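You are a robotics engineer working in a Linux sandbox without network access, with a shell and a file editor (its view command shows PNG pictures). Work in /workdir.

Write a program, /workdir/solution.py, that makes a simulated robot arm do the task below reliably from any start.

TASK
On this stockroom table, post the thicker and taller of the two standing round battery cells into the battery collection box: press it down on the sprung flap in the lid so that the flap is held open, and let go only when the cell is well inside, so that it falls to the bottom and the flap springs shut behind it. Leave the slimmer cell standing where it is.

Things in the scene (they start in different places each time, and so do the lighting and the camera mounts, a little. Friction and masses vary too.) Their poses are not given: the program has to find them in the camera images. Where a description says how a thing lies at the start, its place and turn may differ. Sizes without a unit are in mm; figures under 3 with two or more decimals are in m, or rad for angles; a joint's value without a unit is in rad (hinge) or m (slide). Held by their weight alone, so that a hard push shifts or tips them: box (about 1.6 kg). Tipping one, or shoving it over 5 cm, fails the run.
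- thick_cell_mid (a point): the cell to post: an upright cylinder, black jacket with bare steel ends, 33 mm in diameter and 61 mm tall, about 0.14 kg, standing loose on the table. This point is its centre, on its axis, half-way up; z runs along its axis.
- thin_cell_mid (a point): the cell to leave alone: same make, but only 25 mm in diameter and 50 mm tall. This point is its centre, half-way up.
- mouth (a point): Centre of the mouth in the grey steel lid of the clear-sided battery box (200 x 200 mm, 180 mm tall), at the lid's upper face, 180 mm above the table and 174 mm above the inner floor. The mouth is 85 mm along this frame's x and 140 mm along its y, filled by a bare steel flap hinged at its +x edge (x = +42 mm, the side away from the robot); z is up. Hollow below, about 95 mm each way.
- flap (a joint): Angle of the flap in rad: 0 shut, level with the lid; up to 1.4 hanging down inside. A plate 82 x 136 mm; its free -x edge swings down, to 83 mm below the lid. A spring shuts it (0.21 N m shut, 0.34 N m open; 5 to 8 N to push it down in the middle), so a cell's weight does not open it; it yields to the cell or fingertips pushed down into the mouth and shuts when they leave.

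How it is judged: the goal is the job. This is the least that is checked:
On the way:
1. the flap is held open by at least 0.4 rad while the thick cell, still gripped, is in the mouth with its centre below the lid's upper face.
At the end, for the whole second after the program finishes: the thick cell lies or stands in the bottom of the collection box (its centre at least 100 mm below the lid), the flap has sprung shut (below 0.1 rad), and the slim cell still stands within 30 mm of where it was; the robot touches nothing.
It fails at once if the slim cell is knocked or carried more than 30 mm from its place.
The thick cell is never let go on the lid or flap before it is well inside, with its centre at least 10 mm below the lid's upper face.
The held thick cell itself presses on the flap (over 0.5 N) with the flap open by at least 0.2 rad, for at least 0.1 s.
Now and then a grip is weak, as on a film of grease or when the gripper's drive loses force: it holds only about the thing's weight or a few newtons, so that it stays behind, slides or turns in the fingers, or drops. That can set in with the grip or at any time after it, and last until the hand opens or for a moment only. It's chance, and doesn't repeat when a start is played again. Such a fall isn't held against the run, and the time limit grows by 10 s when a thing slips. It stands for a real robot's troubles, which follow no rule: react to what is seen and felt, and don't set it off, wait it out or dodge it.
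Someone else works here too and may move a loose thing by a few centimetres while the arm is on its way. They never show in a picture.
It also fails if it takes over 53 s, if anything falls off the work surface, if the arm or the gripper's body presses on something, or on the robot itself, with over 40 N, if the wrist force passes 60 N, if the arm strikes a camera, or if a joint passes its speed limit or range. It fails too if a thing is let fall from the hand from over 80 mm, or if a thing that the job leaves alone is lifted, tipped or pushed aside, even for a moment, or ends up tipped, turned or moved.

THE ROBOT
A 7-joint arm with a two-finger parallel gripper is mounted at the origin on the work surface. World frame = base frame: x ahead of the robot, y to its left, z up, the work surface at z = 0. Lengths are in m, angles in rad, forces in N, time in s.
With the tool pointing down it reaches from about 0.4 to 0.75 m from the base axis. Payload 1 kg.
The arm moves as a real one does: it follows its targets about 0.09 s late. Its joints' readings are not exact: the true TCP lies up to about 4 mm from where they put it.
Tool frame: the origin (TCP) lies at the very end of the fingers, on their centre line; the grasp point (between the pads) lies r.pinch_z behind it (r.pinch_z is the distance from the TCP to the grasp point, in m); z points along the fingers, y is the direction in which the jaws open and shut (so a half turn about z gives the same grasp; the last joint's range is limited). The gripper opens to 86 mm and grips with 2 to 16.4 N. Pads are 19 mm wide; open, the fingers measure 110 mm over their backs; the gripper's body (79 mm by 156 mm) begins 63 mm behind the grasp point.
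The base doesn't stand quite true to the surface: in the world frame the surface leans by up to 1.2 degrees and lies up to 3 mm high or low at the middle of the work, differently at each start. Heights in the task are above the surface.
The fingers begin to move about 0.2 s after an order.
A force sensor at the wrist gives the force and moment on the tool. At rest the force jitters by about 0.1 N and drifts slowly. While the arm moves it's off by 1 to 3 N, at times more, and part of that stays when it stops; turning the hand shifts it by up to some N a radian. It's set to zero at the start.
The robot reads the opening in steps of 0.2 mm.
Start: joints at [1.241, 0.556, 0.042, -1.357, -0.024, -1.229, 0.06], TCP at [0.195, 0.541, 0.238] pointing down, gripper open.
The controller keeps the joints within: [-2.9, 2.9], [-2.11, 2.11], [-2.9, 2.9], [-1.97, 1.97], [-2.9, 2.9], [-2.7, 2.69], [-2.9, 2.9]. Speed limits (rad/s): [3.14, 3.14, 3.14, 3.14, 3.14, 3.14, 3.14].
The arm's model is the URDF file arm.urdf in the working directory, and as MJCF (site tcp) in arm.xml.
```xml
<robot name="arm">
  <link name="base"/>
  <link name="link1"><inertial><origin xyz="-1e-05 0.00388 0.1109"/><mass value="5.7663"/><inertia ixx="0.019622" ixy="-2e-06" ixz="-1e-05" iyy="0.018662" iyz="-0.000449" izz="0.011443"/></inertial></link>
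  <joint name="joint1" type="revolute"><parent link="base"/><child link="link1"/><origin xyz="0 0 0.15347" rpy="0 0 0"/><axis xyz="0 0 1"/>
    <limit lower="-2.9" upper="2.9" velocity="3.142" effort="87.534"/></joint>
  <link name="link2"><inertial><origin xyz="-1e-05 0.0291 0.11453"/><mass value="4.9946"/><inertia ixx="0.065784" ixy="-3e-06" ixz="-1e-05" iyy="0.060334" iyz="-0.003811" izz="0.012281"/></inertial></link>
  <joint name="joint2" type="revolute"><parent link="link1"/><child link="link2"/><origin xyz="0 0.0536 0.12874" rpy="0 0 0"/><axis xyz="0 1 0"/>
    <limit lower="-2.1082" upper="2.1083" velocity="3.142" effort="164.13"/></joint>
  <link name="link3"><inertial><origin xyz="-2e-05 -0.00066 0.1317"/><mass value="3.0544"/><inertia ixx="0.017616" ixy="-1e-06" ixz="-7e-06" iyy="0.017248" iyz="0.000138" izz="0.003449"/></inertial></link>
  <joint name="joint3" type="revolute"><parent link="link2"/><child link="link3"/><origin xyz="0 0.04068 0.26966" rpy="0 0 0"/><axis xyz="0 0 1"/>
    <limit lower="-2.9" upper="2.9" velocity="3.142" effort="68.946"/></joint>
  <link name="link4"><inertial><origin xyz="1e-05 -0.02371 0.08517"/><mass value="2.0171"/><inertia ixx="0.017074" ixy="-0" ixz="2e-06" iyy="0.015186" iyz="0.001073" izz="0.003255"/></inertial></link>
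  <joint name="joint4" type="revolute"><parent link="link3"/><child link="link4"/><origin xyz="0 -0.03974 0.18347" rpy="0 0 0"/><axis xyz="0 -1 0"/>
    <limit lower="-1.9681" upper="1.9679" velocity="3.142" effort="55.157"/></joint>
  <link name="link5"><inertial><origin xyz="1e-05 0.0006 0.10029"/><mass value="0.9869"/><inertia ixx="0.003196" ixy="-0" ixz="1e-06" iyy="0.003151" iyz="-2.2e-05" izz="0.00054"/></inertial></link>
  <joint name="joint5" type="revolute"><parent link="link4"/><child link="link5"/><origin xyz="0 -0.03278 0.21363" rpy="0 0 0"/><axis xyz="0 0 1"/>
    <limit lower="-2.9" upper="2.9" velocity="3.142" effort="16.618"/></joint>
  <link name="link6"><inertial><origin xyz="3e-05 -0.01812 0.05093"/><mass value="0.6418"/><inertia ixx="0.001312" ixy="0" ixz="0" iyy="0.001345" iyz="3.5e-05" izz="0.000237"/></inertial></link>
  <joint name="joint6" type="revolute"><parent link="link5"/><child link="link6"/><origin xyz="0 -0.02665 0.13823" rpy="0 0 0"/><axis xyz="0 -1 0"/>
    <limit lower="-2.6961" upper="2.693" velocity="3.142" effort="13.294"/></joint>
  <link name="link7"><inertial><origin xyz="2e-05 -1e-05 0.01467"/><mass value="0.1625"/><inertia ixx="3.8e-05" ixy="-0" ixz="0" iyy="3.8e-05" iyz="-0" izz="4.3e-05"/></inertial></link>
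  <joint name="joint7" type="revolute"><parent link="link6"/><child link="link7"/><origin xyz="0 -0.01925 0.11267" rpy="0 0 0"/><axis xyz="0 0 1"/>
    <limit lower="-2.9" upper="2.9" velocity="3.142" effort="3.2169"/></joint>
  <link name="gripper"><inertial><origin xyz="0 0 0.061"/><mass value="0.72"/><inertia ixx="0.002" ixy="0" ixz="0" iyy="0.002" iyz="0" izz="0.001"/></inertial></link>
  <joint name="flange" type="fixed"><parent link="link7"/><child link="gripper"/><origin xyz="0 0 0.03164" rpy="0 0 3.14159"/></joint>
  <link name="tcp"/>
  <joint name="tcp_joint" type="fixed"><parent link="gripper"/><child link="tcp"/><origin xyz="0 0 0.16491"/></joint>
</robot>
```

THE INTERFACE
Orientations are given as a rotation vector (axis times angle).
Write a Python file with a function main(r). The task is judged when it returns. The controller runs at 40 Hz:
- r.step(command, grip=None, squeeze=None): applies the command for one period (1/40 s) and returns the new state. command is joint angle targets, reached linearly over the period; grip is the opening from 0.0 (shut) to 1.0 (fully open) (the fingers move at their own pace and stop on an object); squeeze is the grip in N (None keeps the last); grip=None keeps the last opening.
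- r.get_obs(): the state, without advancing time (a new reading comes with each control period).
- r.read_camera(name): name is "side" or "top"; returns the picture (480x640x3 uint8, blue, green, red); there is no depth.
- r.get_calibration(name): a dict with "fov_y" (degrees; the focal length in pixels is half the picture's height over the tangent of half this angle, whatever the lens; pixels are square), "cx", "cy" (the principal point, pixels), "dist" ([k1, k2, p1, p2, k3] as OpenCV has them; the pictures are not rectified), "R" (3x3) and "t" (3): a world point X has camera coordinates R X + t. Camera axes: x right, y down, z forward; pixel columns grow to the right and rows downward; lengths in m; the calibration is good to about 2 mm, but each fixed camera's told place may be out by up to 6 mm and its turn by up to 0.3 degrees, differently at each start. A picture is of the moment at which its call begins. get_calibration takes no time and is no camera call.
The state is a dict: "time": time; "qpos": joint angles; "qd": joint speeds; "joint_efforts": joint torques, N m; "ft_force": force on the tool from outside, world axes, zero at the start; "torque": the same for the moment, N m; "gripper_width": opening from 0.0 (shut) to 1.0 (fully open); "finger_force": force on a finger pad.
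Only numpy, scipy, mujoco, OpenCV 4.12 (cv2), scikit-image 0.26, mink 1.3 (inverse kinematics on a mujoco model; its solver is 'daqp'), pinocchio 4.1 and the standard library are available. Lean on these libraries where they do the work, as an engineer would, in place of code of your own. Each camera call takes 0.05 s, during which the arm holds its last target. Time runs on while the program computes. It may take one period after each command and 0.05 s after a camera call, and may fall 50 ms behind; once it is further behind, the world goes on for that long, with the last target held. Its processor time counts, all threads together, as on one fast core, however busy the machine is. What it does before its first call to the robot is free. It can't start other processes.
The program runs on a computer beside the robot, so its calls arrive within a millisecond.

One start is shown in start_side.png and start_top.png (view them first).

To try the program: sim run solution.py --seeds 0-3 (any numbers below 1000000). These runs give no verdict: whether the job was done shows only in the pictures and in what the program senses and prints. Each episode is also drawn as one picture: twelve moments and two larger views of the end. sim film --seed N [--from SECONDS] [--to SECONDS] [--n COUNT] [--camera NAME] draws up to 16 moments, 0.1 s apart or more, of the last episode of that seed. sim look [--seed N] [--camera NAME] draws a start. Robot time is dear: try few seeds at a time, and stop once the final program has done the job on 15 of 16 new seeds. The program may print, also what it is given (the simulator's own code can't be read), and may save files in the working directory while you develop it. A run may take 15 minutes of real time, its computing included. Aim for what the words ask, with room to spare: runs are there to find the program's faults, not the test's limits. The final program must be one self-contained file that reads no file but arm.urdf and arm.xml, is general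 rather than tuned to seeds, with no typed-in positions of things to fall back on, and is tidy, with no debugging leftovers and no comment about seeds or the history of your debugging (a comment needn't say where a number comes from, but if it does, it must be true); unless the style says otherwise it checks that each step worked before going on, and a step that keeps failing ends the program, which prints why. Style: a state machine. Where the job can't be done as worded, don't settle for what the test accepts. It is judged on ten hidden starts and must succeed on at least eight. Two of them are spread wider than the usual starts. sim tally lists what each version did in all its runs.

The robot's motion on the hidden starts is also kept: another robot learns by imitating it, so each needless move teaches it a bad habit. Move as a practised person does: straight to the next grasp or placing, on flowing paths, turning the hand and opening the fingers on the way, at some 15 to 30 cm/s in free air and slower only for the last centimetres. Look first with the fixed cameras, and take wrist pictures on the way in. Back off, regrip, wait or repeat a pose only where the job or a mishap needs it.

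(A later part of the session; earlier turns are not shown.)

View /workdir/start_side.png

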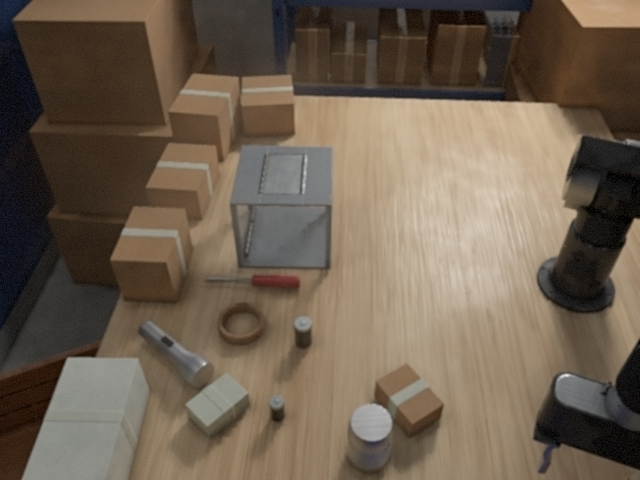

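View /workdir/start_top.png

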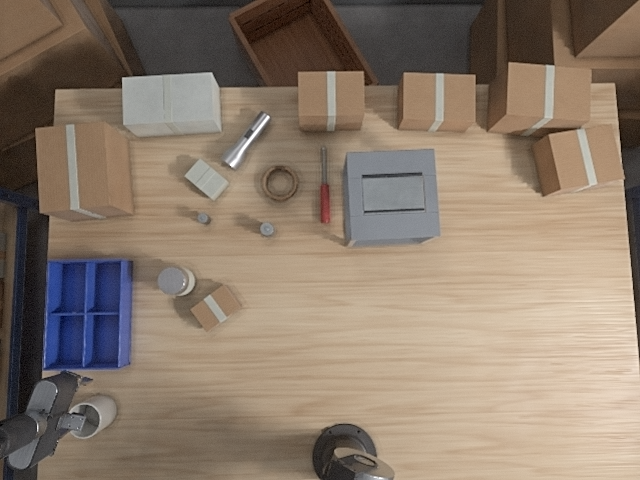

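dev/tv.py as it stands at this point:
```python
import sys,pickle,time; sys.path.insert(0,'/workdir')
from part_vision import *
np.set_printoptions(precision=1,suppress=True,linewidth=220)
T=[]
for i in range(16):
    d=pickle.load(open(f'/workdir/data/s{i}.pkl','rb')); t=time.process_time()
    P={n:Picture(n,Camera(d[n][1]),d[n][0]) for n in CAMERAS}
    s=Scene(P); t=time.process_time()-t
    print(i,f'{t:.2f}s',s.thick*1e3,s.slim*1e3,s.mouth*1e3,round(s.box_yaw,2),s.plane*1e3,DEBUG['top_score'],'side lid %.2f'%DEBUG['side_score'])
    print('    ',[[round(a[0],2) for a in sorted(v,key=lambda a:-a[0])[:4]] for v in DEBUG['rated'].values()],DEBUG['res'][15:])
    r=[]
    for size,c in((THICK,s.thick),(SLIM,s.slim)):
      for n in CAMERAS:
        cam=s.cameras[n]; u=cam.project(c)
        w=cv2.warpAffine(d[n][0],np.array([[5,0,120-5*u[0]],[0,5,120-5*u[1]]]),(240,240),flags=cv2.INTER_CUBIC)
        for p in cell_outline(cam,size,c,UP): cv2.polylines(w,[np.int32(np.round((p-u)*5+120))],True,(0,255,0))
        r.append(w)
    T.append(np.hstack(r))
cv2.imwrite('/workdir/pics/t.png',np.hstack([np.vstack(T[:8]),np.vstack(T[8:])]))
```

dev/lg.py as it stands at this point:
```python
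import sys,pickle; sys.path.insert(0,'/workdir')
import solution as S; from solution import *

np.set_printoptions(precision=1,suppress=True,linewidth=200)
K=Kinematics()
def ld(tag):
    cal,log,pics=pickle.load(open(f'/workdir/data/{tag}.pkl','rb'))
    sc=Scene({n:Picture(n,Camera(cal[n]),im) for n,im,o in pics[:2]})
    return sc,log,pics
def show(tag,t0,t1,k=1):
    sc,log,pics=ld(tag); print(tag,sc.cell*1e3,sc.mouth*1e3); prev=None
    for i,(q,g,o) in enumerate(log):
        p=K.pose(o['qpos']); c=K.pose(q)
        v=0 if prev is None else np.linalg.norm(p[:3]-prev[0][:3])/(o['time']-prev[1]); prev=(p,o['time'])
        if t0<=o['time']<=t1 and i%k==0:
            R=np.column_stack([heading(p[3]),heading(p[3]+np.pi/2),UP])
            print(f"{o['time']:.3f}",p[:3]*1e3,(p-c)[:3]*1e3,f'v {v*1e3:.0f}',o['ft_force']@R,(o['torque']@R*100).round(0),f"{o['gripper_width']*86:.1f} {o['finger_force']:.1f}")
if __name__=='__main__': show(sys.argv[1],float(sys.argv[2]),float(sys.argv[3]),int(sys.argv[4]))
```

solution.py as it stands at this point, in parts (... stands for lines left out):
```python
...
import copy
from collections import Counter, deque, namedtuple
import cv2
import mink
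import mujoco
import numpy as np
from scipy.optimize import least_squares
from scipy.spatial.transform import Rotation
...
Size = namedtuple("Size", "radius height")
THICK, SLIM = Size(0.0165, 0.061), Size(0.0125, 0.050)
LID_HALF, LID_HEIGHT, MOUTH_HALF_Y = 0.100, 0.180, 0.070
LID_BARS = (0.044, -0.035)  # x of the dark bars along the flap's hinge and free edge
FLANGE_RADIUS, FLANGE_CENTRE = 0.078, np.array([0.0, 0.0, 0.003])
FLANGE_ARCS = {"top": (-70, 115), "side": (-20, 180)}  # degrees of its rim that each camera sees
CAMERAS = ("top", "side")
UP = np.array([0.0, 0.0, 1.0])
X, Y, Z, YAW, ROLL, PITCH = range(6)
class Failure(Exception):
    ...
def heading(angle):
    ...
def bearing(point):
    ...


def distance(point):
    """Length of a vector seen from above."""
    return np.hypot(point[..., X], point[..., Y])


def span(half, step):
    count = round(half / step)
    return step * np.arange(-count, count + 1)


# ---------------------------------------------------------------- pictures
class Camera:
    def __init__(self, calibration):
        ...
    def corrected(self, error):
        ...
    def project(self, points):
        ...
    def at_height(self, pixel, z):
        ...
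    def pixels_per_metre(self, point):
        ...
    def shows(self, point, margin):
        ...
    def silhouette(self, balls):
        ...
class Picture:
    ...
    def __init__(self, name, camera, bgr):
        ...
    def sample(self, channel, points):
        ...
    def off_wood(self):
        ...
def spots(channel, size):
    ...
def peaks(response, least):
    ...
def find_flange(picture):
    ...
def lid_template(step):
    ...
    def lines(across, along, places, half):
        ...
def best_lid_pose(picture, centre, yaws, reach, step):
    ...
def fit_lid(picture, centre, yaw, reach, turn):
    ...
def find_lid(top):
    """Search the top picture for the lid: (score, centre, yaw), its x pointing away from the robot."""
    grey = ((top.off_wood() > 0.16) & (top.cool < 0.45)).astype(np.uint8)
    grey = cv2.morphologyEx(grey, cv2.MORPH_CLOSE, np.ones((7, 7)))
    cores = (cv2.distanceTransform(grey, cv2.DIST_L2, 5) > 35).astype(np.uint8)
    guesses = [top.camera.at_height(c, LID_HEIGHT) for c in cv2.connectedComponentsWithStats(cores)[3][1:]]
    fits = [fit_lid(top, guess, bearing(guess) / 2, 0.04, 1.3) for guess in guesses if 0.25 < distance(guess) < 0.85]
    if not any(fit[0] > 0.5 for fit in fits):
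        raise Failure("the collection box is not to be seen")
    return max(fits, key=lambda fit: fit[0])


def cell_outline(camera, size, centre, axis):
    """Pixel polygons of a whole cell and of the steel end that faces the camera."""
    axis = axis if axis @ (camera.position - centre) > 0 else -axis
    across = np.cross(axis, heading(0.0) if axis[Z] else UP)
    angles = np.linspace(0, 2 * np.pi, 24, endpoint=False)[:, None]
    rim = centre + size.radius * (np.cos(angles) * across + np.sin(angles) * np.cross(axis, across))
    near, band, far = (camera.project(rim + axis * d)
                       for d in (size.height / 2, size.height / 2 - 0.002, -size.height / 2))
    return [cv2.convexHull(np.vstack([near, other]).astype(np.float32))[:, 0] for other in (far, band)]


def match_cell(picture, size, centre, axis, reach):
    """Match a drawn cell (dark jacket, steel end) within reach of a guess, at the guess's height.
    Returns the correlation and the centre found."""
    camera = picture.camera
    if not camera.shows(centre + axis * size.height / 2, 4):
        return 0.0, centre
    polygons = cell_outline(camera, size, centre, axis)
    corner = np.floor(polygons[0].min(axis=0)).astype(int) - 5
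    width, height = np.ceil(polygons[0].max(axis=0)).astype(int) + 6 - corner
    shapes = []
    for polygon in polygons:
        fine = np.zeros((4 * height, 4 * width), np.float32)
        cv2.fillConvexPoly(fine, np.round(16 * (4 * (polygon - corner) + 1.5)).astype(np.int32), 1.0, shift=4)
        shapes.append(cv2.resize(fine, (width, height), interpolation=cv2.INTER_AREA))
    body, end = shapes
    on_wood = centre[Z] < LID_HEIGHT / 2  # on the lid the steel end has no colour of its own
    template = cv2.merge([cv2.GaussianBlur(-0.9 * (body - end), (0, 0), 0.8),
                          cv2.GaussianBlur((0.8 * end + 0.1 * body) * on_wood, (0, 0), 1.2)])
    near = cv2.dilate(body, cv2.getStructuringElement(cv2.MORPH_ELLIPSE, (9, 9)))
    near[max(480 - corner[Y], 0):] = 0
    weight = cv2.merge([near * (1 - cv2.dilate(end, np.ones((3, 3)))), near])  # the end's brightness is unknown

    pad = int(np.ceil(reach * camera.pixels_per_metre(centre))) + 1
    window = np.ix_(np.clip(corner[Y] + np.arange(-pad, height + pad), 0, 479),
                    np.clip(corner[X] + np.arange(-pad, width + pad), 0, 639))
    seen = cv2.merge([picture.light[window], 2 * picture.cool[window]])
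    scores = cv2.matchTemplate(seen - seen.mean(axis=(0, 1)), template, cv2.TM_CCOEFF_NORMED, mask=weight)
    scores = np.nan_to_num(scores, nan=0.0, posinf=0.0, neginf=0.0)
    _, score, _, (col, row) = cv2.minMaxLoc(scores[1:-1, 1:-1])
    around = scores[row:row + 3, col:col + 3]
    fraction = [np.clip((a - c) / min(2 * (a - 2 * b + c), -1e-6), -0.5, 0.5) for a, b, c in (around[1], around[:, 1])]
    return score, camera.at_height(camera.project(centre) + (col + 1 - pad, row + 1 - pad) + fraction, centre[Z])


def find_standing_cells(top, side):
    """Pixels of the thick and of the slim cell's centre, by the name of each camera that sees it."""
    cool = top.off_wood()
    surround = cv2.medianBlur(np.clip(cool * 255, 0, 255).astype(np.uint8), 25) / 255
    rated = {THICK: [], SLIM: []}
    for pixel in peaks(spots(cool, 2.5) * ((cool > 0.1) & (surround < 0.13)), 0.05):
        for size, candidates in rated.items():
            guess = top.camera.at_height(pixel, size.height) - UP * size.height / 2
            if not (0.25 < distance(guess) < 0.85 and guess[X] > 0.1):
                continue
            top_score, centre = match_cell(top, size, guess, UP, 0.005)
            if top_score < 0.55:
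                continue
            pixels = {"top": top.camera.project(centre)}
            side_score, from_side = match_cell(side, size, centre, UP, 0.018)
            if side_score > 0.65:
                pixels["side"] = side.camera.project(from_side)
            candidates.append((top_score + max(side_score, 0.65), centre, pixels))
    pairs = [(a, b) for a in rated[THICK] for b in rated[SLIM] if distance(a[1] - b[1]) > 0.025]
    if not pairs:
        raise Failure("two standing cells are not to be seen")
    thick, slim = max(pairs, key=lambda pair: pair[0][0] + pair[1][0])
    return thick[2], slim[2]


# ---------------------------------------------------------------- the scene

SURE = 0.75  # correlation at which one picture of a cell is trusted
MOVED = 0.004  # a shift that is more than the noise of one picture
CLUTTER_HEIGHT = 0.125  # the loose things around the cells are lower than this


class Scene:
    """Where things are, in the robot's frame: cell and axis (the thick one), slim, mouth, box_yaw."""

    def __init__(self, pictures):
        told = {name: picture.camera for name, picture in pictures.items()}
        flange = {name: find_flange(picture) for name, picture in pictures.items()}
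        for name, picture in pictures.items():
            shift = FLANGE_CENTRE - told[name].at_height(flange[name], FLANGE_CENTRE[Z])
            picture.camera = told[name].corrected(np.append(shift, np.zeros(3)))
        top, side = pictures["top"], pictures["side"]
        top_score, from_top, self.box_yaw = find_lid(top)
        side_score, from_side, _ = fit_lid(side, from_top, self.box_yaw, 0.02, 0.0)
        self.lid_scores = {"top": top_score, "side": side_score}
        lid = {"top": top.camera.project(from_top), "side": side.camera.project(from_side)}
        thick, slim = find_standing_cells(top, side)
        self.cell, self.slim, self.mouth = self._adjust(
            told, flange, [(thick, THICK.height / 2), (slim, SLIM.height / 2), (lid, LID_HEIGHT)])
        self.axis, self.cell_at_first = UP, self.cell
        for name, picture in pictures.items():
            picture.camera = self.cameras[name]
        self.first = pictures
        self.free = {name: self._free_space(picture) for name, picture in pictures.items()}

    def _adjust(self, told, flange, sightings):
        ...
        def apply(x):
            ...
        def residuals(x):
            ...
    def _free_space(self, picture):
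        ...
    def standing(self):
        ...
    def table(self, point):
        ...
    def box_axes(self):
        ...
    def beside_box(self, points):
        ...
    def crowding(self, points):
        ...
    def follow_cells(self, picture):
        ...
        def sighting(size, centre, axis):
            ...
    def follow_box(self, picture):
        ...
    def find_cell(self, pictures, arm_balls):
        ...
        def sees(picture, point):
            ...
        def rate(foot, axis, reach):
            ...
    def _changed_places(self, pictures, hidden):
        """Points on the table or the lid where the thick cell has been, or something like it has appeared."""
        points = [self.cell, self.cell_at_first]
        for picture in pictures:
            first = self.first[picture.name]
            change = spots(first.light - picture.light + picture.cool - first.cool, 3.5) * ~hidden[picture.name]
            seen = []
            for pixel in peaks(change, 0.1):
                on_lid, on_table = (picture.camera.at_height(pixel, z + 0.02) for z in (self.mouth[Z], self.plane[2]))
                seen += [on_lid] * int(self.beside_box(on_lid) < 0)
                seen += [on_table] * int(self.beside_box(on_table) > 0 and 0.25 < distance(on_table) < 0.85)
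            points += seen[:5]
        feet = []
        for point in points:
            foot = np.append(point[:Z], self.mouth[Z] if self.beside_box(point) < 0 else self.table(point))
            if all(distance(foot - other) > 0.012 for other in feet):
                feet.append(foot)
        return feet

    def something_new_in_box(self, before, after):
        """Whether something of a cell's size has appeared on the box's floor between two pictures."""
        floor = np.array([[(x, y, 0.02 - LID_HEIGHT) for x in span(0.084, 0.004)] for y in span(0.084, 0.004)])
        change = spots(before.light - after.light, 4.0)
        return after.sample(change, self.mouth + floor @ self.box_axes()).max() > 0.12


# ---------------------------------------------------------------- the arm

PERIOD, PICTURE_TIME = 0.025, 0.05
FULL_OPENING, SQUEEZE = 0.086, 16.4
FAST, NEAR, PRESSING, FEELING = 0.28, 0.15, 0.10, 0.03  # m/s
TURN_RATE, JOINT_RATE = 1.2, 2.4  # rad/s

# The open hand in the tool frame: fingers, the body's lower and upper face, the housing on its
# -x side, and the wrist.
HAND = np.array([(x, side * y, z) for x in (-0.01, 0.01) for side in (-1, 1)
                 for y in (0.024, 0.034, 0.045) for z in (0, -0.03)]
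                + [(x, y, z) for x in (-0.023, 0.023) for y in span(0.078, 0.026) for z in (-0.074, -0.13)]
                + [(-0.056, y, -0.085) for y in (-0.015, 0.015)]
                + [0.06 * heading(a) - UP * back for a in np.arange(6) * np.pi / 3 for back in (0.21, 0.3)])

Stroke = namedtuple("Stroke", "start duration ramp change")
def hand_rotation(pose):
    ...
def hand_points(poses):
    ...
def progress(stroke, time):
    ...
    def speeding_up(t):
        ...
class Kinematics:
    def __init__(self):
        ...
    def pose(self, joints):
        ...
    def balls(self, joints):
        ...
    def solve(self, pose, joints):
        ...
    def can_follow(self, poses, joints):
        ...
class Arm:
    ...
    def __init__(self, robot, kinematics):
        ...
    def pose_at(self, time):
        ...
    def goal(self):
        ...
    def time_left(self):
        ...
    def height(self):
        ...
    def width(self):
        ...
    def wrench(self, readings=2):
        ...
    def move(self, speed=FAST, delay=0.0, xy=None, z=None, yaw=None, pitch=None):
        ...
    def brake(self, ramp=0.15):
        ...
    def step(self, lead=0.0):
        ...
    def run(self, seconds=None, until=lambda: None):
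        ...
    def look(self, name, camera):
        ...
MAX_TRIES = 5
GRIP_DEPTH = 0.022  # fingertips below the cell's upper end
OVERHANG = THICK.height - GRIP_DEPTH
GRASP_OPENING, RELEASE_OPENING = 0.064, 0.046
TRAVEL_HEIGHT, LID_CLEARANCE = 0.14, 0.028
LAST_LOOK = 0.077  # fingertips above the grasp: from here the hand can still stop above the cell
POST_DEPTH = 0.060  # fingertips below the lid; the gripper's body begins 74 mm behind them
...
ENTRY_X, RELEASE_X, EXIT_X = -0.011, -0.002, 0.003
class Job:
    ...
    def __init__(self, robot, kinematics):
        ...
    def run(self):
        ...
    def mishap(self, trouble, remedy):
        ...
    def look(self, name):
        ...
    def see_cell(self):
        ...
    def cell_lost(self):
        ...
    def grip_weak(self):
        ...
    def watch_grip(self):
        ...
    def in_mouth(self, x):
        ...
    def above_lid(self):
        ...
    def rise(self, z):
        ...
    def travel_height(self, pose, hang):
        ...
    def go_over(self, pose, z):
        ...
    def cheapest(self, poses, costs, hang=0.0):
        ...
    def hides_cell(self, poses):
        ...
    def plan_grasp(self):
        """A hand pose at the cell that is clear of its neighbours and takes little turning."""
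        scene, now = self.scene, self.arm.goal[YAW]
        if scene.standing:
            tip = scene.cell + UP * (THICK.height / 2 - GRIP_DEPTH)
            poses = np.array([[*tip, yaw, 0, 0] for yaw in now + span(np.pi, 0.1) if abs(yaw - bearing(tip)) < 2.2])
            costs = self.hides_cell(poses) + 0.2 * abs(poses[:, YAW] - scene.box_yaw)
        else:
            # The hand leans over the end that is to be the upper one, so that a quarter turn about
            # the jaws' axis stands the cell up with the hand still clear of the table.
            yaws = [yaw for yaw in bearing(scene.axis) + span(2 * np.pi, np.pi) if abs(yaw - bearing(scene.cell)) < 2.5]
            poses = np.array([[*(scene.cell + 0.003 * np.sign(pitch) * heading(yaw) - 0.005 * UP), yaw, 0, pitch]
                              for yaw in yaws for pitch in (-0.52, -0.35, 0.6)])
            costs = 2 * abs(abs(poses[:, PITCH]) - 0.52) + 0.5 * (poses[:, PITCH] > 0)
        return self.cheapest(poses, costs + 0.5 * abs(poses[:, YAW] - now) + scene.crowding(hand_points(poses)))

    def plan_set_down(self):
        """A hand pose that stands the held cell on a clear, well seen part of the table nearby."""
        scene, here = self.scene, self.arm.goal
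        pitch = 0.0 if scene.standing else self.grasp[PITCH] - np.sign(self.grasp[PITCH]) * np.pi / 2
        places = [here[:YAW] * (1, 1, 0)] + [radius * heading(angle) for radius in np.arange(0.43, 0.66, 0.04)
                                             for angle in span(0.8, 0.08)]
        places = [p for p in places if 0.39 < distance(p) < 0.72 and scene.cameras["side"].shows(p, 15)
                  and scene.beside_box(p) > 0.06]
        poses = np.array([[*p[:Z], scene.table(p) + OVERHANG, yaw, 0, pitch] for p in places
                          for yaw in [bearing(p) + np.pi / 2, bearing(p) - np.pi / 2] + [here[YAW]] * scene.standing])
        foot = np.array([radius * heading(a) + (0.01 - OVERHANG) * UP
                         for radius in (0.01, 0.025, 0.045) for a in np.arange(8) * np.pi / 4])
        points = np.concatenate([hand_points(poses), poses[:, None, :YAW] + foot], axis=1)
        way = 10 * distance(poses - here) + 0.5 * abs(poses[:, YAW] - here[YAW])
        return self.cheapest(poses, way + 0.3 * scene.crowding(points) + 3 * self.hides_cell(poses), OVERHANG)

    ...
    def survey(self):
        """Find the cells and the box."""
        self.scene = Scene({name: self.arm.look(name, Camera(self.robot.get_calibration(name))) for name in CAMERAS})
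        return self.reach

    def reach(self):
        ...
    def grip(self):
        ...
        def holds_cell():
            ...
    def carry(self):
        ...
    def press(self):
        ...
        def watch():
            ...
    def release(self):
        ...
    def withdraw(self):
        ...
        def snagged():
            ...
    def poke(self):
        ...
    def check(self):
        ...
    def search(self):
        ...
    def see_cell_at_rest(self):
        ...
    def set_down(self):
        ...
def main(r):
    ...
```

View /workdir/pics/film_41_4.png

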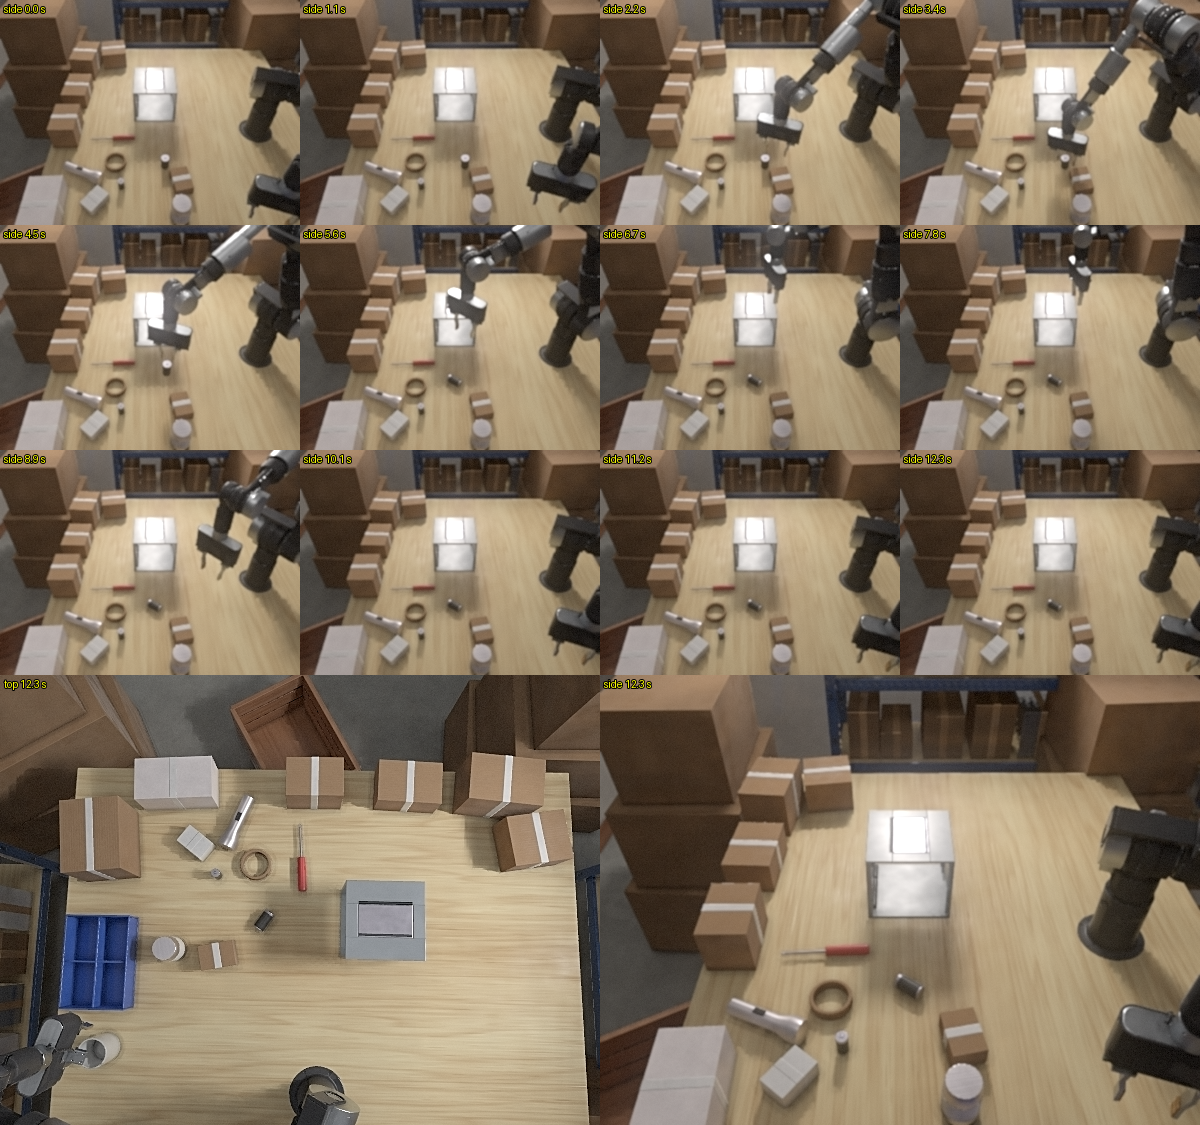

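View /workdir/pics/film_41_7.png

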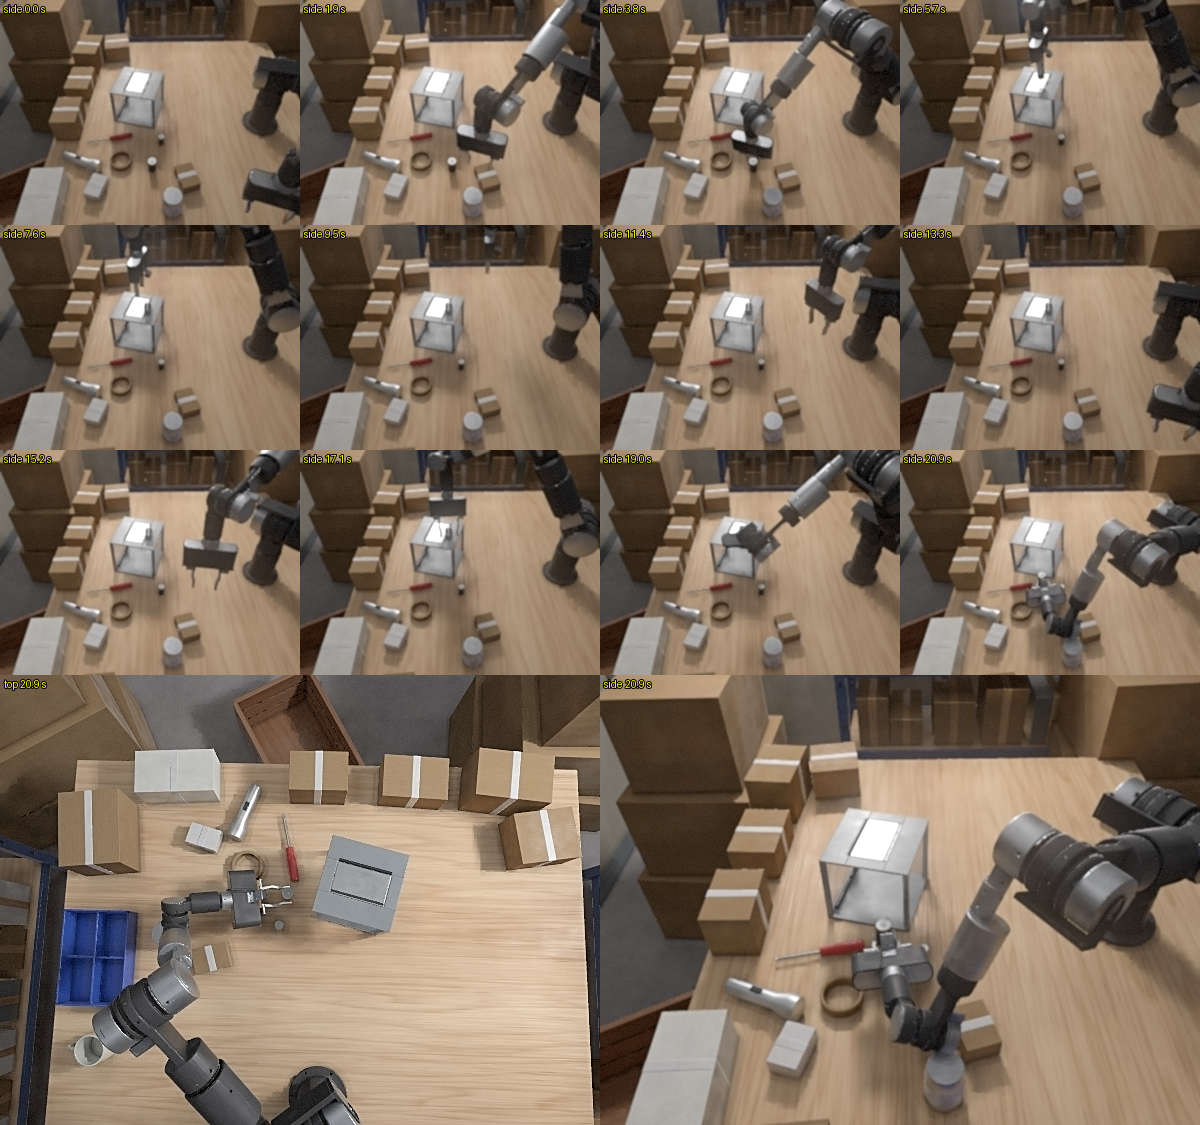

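```bash
cd /workdir; cat > dev/fc.py <<'E'
from lg import *
def pairs(tag):
    sc,log,pics=ld(tag); out=[]
    for a,b in zip(pics[2:],pics[3:]):
        if a[0]=='top' and b[0]=='side' and a[2]['time']==b[2]['time']: out.append((a,b))
    return sc,out
if __name__=='__main__':
  T=[]
  for tag,c,ax in (('c_4',None,None),('c_7',None,None)):
    sc,ps=pairs(tag)
    for a,b in ps[:3]:
        P=[Picture(n,sc.cameras[n],im) for n,im,o in (a,b)]; balls=K.balls(a[2]['qpos'])
        hid={p.name:p.camera.silhouette(balls) for p in P}
        print(tag,a[2]['time'],[ (f*1e3).round() for f in sc._changed_places(P,hid)])
        c=np.array([.511,-.05,.197]) if tag=='c_7' else sc.cameras['top'].at_height((263*640/600,(920-675)*640/600),.014)
        for p in P:
            r=[(match_cell(p,THICK,c,heading(t),.02)[0],t) for t in np.arange(0,3.14,.157)]; print('   ',p.name,max(r))
            u=p.camera.project(c); M=np.array([[5,0,150-5*u[0]],[0,5,150-5*u[1]]]); im=(a if p.name=='top' else b)[1]
            T.append(np.vstack([cv2.warpAffine(im,M,(300,300),flags=cv2.INTER_CUBIC),cv2.warpAffine(cv2.merge([np.clip((p.cool+.8)*220,0,255).astype('u1')]*3),M,(300,300)),cv2.resize(np.where(hid[p.name][...,None],im//2+np.uint8([0,60,0]),im),(300,225))]))
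  cv2.imwrite('pics/t.png',np.vstack([np.hstack(T[:6]),np.hstack(T[6:])]))
E
python3 dev/fc.py
```

View /workdir/pics/t.png

```text
c_4 5.175 [array([444., 202.,  -3.]), array([-84., 805.,  -6.]), array([440., 715.,  -6.]), array([154., 751.,  -6.]), array([ 24., 786.,  -6.]), array([ 96., 802.,  -6.]), array([-40., 351.,  -3.]), array([101., 398.,  -4.]), array([ 14., 429.,  -4.]), array([ 60., 411.,  -4.]), array([-118., -454.,    1.])]
    top (0.44996321201324463, np.float64(1.57))
    side (0.49854418635368347, np.float64(2.983))
c_4 7.0167 [array([444., 202.,  -3.]), array([-84., 805.,  -6.]), array([151., 751.,  -5.]), array([ 26., 789.,  -6.]), array([480., 170.,  -3.]), array([ 94., 802.,  -6.]), array([-41., 349.,  -3.]), array([101., 398.,  -4.]), array([ 60., 411.,  -4.]), array([ 14., 429.,  -4.])]
    top (0.6066806316375732, np.float64(2.512))
    side (0.4972519874572754, np.float64(2.983))
c_4 10.375 [array([444., 202.,  -3.]), array([480., 170.,  -3.]), array([194., 736.,  -5.]), array([183., 791.,  -6.]), array([ 60., 411.,  -4.]), array([501., 157.,  -3.]), array([147., 394.,  -4.]), array([  8., 365.,  -3.])]
    top (0.6186188459396362, np.float64(2.512))
    side (0.5029740929603577, np.float64(2.983))
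c_7 7.2583 [array([499., 250.,   0.]), array([-95., 800.,  -1.]), array([ 32., 801.,  -1.]), array([179., 755.,  -0.]), array([202., 250.,   0.]), array([103., 750.,  -0.]), array([126., 404.,  -0.]), array([ 33., 436.,  -0.]), array([ -2., 360.,  -0.]), array([ 95., 415.,  -0.]), array([ 15., 266.,  -0.])]
    top (0.555984616279602, np.float64(2.983))
    side (0.7028950452804565, np.float64(1.57))
c_7 9.2583 [array([499., 250.,   0.]), array([-95., 800.,  -1.]), array([171., 757.,  -0.]), array([ 32., 801.,  -1.]), array([230., 689.,  -0.]), array([103., 750.,  -0.]), array([126., 404.,  -0.]), array([ 33., 436.,  -0.]), array([ -2., 360.,  -0.]), array([ 95., 415.,  -0.]), array([ 15., 266.,  -0.])]
    top (0.7217356562614441, np.float64(1.727))
    side (0.7077250480651855, np.float64(1.727))
c_7 13.0833 [array([499., 250.,   0.]), array([505., -71., 181.]), array([233., 686.,  -0.]), array([203., 750.,  -0.]), array([196., 811.,  -0.]), array([150., 655.,  -0.]), array([ 85., 418.,  -0.]), array([502., 224.,   0.]), array([167., 401.,  -0.]), array([513., -22., 181.]), array([ 523., -234.,    1.])]
    top (0.7185709476470947, np.float64(1.727))
    side (0.7066243290901184, np.float64(1.727))
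```

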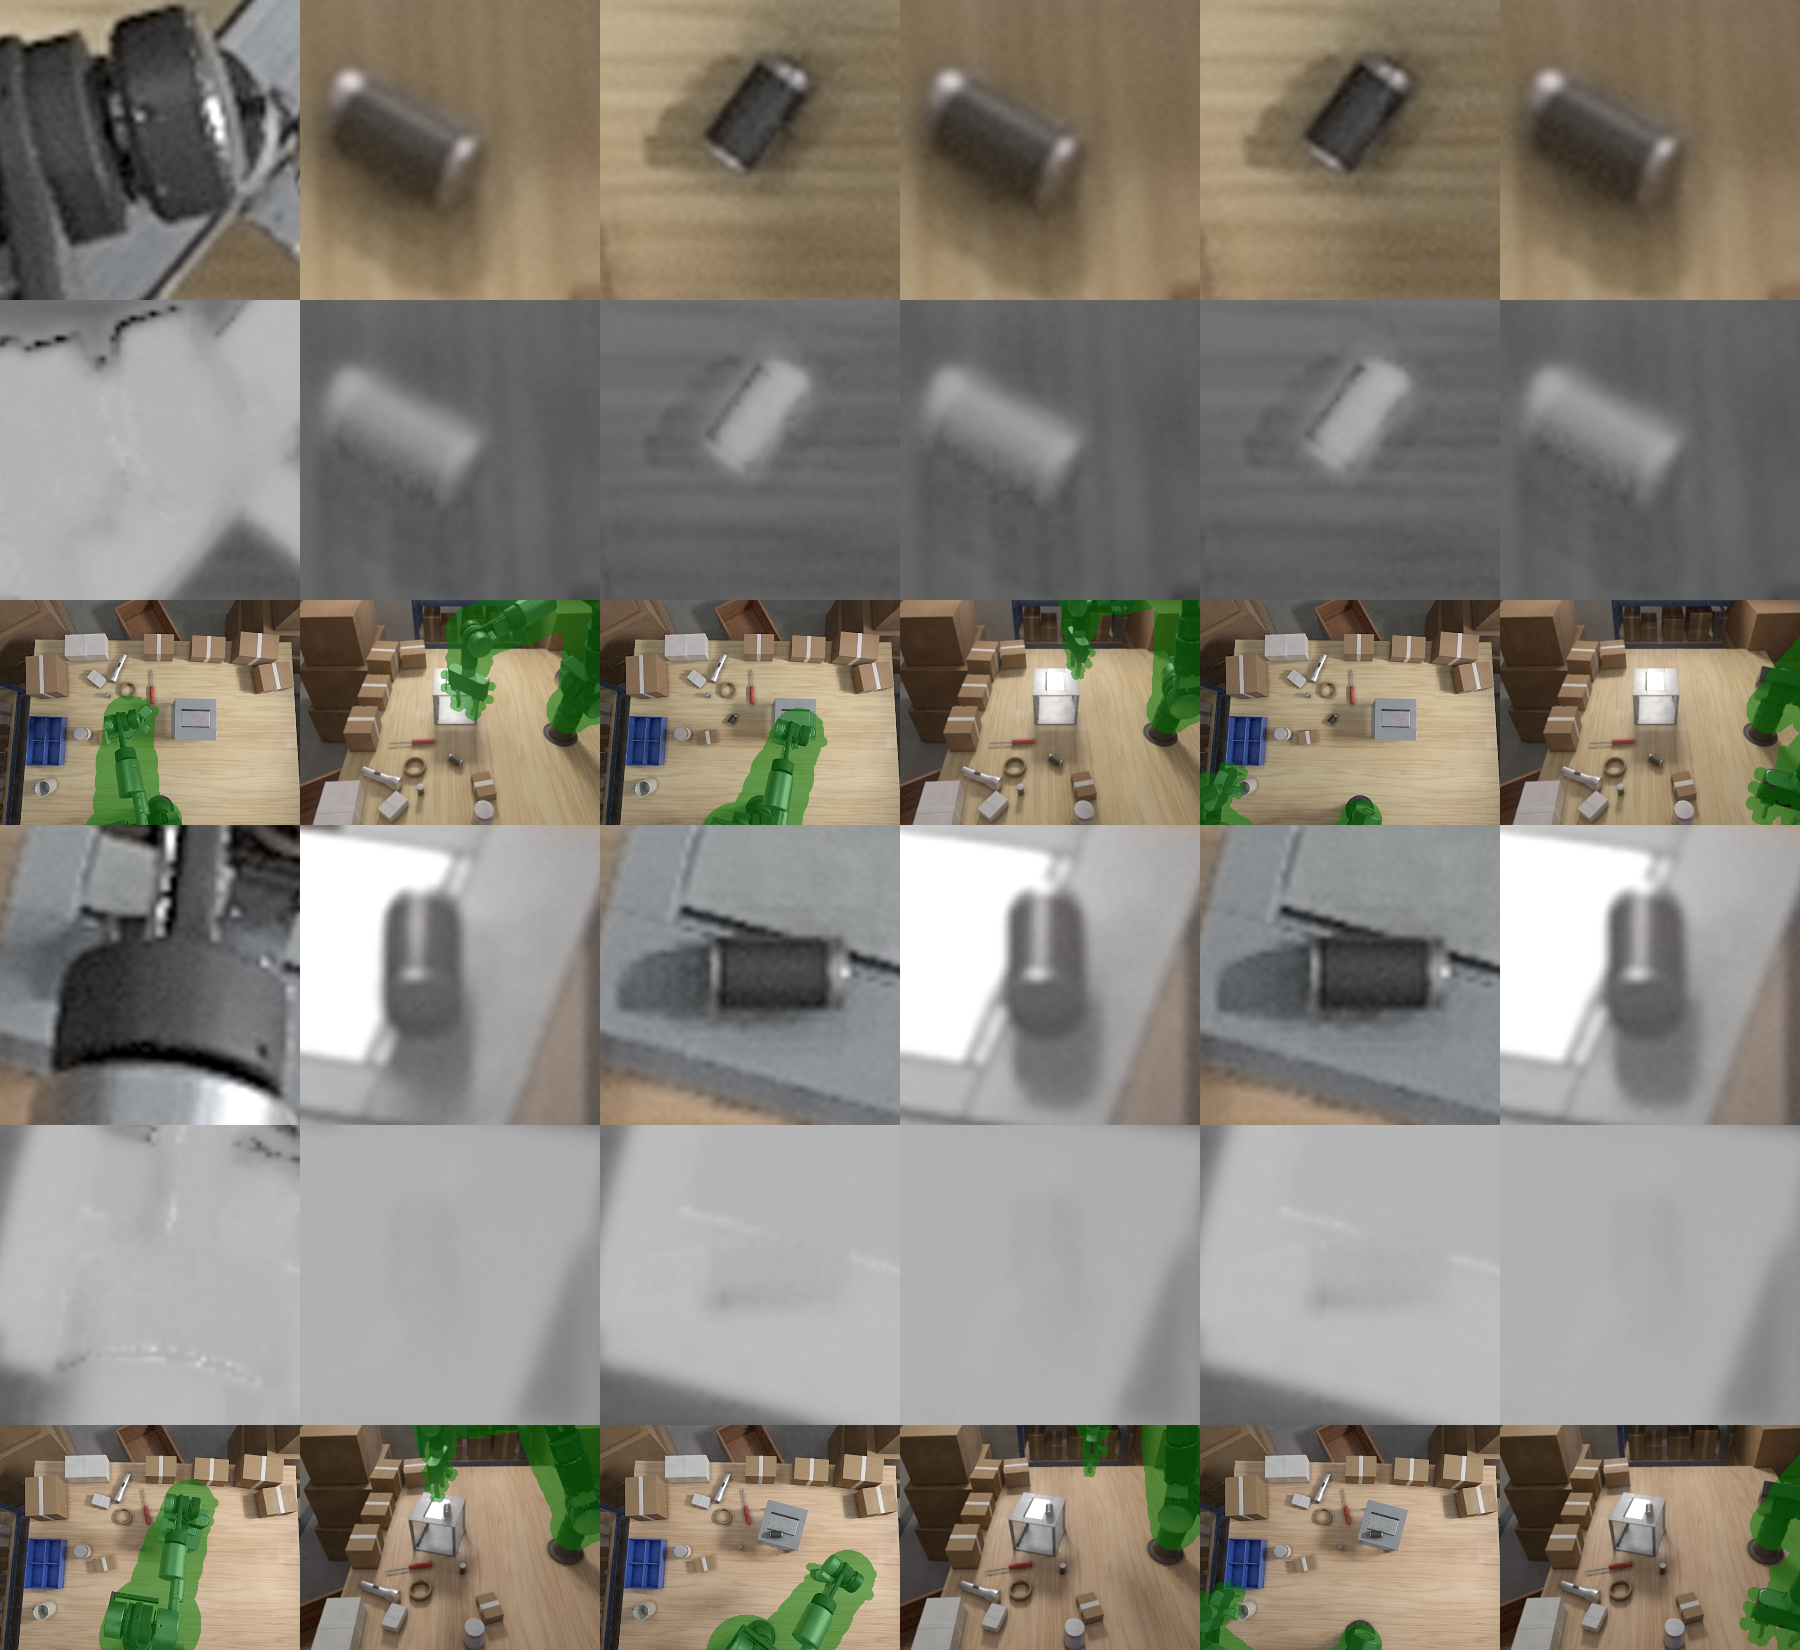

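```bash
cd /workdir; python3 - <<'E'
s=open('solution.py').read()
def rep(a,b):
    global s
    assert s.count(a)==1,a
    s=s.replace(a,b)
a=s.index('def cell_outline'); b=s.index('def match_cell')
s=s[:a]+'''def cell_outline(camera, size, centre, axis):
    """Pixel polygons of a cell: all of it, its jacket, the steel end toward the camera, and what faces up."""
    axis = axis if axis @ (camera.position - centre) > 0 else -axis
    across = np.cross(axis, heading(0.0) if axis[Z] else UP)
    angles = np.linspace(0, 2 * np.pi, 24, endpoint=False)[:, None]
    spokes = np.cos(angles) * across + np.sin(angles) * np.cross(axis, across)
    near, near_band, far_band, far = (camera.project(centre + size.radius * spokes + axis * d)
                                      for d in np.array([1, 1, -1, -1]) * size.height / 2 + (0, -0.003, 0.003, 0))
    upper = spokes[:, Z] > 0.3
    parts = (near, far), (near_band, far_band), (near, near_band), (near,) if axis[Z] else (near[upper], far[upper])
    return [cv2.convexHull(np.vstack(rims).astype(np.float32))[:, 0] for rims in parts]


'''+s[b:]
rep('''    body, end = shapes
    on_wood = centre[Z] < LID_HEIGHT / 2  # on the lid the steel end has no colour of its own
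    template = cv2.merge([cv2.GaussianBlur(-0.9 * (body - end), (0, 0), 0.8),
                          cv2.GaussianBlur((0.8 * end + 0.1 * body) * on_wood, (0, 0), 1.2)])
''','''    body, jacket, end, upper = shapes
    jacket *= 1 - end
    on_wood = centre[Z] < LID_HEIGHT / 2  # against the grey lid the cell has no colour of its own
    template = cv2.merge([cv2.GaussianBlur(-0.9 * jacket, (0, 0), 0.8),
                          cv2.GaussianBlur((0.8 * upper + 0.1 * body) * on_wood, (0, 0), 1.2)])
''')
rep('''    weight = cv2.merge([near * (1 - cv2.dilate(end, np.ones((3, 3)))), near])  # the end's brightness is unknown
''','''    steel = np.maximum(cv2.dilate(end, np.ones((3, 3))), body - jacket)  # it may be bright or dark
    weight = cv2.merge([near * (1 - steel), near])
''')
rep('''"""Match a drawn cell (dark jacket, steel end) within reach of a guess, at the guess's height.
    Returns the correlation and the centre found."""''','''"""Match a drawn cell (a dark jacket, and cool where it faces up) within reach of a guess, at the
    guess's height. Returns the correlation and the centre found."""''')
rep('''    def __init__(self, pictures):
        told''','''    def __init__(self, pictures, arm_balls):
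        told''')
rep("        self.first = pictures\n","        self.first = pictures\n        self.hidden_at_first = {name: camera.silhouette(arm_balls) for name, camera in self.cameras.items()}\n")
rep('''            first = self.first[picture.name]
            change = spots(first.light - picture.light + picture.cool - first.cool, 3.5) * ~hidden[picture.name]
''','''            first, compared = self.first[picture.name], ~(hidden[picture.name] | self.hidden_at_first[picture.name])
            change = spots((first.light - picture.light + picture.cool - first.cool) * compared, 3.5) * compared
''')
rep("0.25 < distance(on_table) < 0.85)","within_reach(on_table))")
rep("            if not (0.25 < distance(guess) < 0.85 and guess[X] > 0.1):","            if not within_reach(guess):")
rep("for guess in guesses if 0.25 < distance(guess) < 0.85]","for guess in guesses if within_reach(guess)]")
rep('''def span(half''','''def within_reach(point):
    """Whether a point lies in front of the robot and roughly at arm's length."""
    return bool(0.25 < distance(point) < 0.85 and point[X] > 0.1)


def span(half''')
rep('''        self.scene = Scene({name: self.arm.look(name, Camera(self.robot.get_calibration(name))) for name in CAMERAS})
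''','''        pictures = {name: self.arm.look(name, Camera(self.robot.get_calibration(name))) for name in CAMERAS}
        self.scene = Scene(pictures, self.kinematics.balls(self.arm.joints))
''')
rep('''                + [0.06 * heading(a) - UP * back for a in np.arange(6) * np.pi / 3 for back in (0.21, 0.3)])
''','''                + [radius * heading(a) - UP * back for a in np.arange(10) * np.pi / 5
                   for radius, back in ((0.045, 0.2), (0.06, 0.31), (0.12, 0.31))])
''')
rep("# -x side, and the wrist.","# -x side, and the wrist with room for its motor, which sticks out to one side.")
rep("for pitch in (-0.52, -0.35, 0.6)])","for pitch in (-0.7, -0.5, 0.55, 0.7)])")
rep("costs = 2 * abs(abs(poses[:, PITCH]) - 0.52) + 0.5 * (poses[:, PITCH] > 0)","costs = 5 * (0.7 - abs(poses[:, PITCH]))")
rep("- 0.005 * UP), yaw","- 0.004 * UP), yaw")
rep("way + 0.3 * scene.crowding(points)","way + scene.crowding(points)")
rep("CLUTTER_HEIGHT = 0.125  # the loose things around the cells are lower than this","CLUTTER_HEIGHT = 0.17  # the things around the cells, but for the box, are lower than this")
open('solution.py','w').write(s)
E
sed -i 's/for n,im,o in pics\[:2\]})/for n,im,o in pics[:2]},K.balls(log[0][0]))/' dev/lg.py
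cat > dev/tv.py <<'E'
from lg import *
m0=S.match_cell
class R:
    def __init__(s,o): s.o=o
    def get_obs(s): return s.o
for i in range(16):
  sc,log,pics=ld(f'a_{i}'); j=Job(R(log[0][2]),K); j.scene=sc; g=j.plan_grasp()
  f=lambda sz,c:[round(match_cell(sc.first[n],sz,c,UP,.006)[0],2) for n in CAMERAS]
  print(i,sc.cell*1e3,round(sc.mouth[2]*1e3,1),round(sc.box_yaw,2),'thick',f(THICK,sc.cell),f(SLIM,sc.cell),'slim',f(SLIM,sc.slim),f(THICK,sc.slim),'yaw %.2f crowd %.2f'%(g[3],sc.crowding(hand_points(g[None]))[0]))
E
python3 dev/tv.py; python3 dev/fc.py
```

```text
0 [560.8 428.5  32.7] 176.3 -0.44 thick [0.94, 0.93] [0.83, 0.82] slim [0.88, 0.82] [0.8, 0.72] yaw 1.22 crowd 0.04
1 [553.4 178.4  26.6] 177.2 0.4 thick [0.91, 0.89] [0.84, 0.81] slim [0.96, 0.89] [0.86, 0.73] yaw 1.02 crowd 0.03
2 [528.9 412.6  31.9] 177.5 -0.37 thick [0.93, 0.9] [0.84, 0.76] slim [0.85, 0.84] [0.78, 0.75] yaw 1.22 crowd 0.01
3 [464.5 287.7  30.9] 185.6 -0.19 thick [0.9, 0.86] [0.83, 0.75] slim [0.86, 0.82] [0.8, 0.73] yaw 1.12 crowd 0.24
4 [443.6 201.6  27.1] 179.0 -0.01 thick [0.91, 0.91] [0.82, 0.73] slim [0.9, 0.91] [0.79, 0.8] yaw 1.22 crowd 0.01
5 [421.2 198.6  29.5] 175.3 -0.2 thick [0.89, 0.88] [0.85, 0.79] slim [0.91, 0.87] [0.78, 0.73] yaw 1.22 crowd 0.00
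6 [605.5 110.1  28.9] 179.4 -0.12 thick [0.91, 0.85] [0.77, 0.74] slim [0.83, 0.88] [0.73, 0.8] yaw 1.62 crowd 0.15
7 [499.  250.3  30.4] 180.7 -0.25 thick [0.9, 0.89] [0.79, 0.73] slim [0.96, 0.9] [0.87, 0.82] yaw 1.22 crowd 0.01
8 [552.3 215.6  29.3] 179.9 0.26 thick [0.92, 0.91] [0.74, 0.7] slim [0.9, 0.9] [0.82, 0.81] yaw 1.83 crowd 0.11
9 [399.  268.8  25.3] 176.2 0.25 thick [0.91, 0.9] [0.84, 0.76] slim [0.9, 0.89] [0.78, 0.81] yaw 0.72 crowd 0.06
10 [467.4 278.9  27.8] 175.8 -0.32 thick [0.91, 0.92] [0.84, 0.74] slim [0.88, 0.89] [0.81, 0.82] yaw 1.03 crowd 0.03
11 [369.2 252.7  29.2] 182.2 -0.41 thick [0.91, 0.9] [0.84, 0.73] slim [0.91, 0.91] [0.79, 0.82] yaw 1.22 crowd 0.00
12 [502.2 355.2  27.8] 182.7 -0.29 thick [0.94, 0.91] [0.84, 0.8] slim [0.9, 0.84] [0.84, 0.7] yaw 1.22 crowd 0.00
13 [551.7 238.7  29.1] 178.3 -0.22 thick [0.92, 0.88] [0.84, 0.76] slim [0.89, 0.83] [0.8, 0.73] yaw 1.23 crowd 0.00
14 [419.2 118.2  29.8] 184.6 -0.31 thick [0.88, 0.82] [0.82, 0.76] slim [0.88, 0.85] [0.76, 0.74] yaw 1.22 crowd 0.00
15 [436.7 108.9  29.3] 174.5 -0.41 thick [0.92, 0.85] [0.84, 0.78] slim [0.92, 0.87] [0.78, 0.76] yaw 1.22 crowd 0.00
c_4 5.175 [array([444., 202.,  -3.]), array([440., 716.,  -7.]), array([455., 628.,  -6.]), array([473., 626.,  -6.]), array([480., 175.,  -3.]), array([501., 156.,  -3.]), array([487., -89., 179.]), array([ 476., -322.,    0.]), array([444., 171.,  -3.])]
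    top (0.37500864267349243, np.float64(0.0))
    side (0.7110924124717712, np.float64(2.512))
c_4 7.0167 [array([444., 202.,  -3.]), array([480., 170.,  -3.]), array([321., 629.,  -6.]), array([405., 630.,  -6.]), array([369., 633.,  -6.]), array([409., 716.,  -7.]), array([499., 159.,  -3.]), array([ 316., -574.,    2.]), array([446., 171.,  -3.]), array([470., 221.,  -3.])]
    top (0.8297309279441833, np.float64(2.512))
    side (0.713224470615387, np.float64(2.512))
c_4 10.375 [array([444., 202.,  -3.]), array([480., 170.,  -3.]), array([501., 156.,  -3.]), array([446., 171.,  -3.]), array([470., 221.,  -3.])]
    top (0.829731822013855, np.float64(2.512))
    side (0.7113249897956848, np.float64(2.512))
c_7 7.2583 [array([499., 250.,  -0.]), array([207., 255.,  -1.]), array([457., 629.,  -1.]), array([393., 631.,  -1.]), array([452., 537.,  -1.]), array([447., 720.,  -1.]), array([502., 223.,  -0.]), array([530., -74., 181.]), array([ 543., -299.,    1.]), array([524., -23., 181.]), array([ 537., -234.,    1.])]
    top (0.5682180523872375, np.float64(2.983))
    side (0.7035603523254395, np.float64(1.57))
c_7 9.2583 [array([499., 250.,  -0.]), array([503., -71., 181.]), array([502., 223.,  -0.]), array([513., -19., 181.]), array([ 523., -231.,    1.]), array([522., -77., 181.]), array([ 534., -302.,    1.])]
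    top (0.7245714068412781, np.float64(1.727))
    side (0.7075135707855225, np.float64(1.727))
c_7 13.0833 [array([499., 250.,  -0.]), array([505., -71., 181.]), array([502., 223.,  -0.]), array([513., -22., 181.]), array([ 523., -234.,    1.]), array([522., -77., 181.]), array([ 534., -302.,    1.])]
    top (0.7229147553443909, np.float64(1.727))
    side (0.7060955762863159, np.float64(1.727))
```

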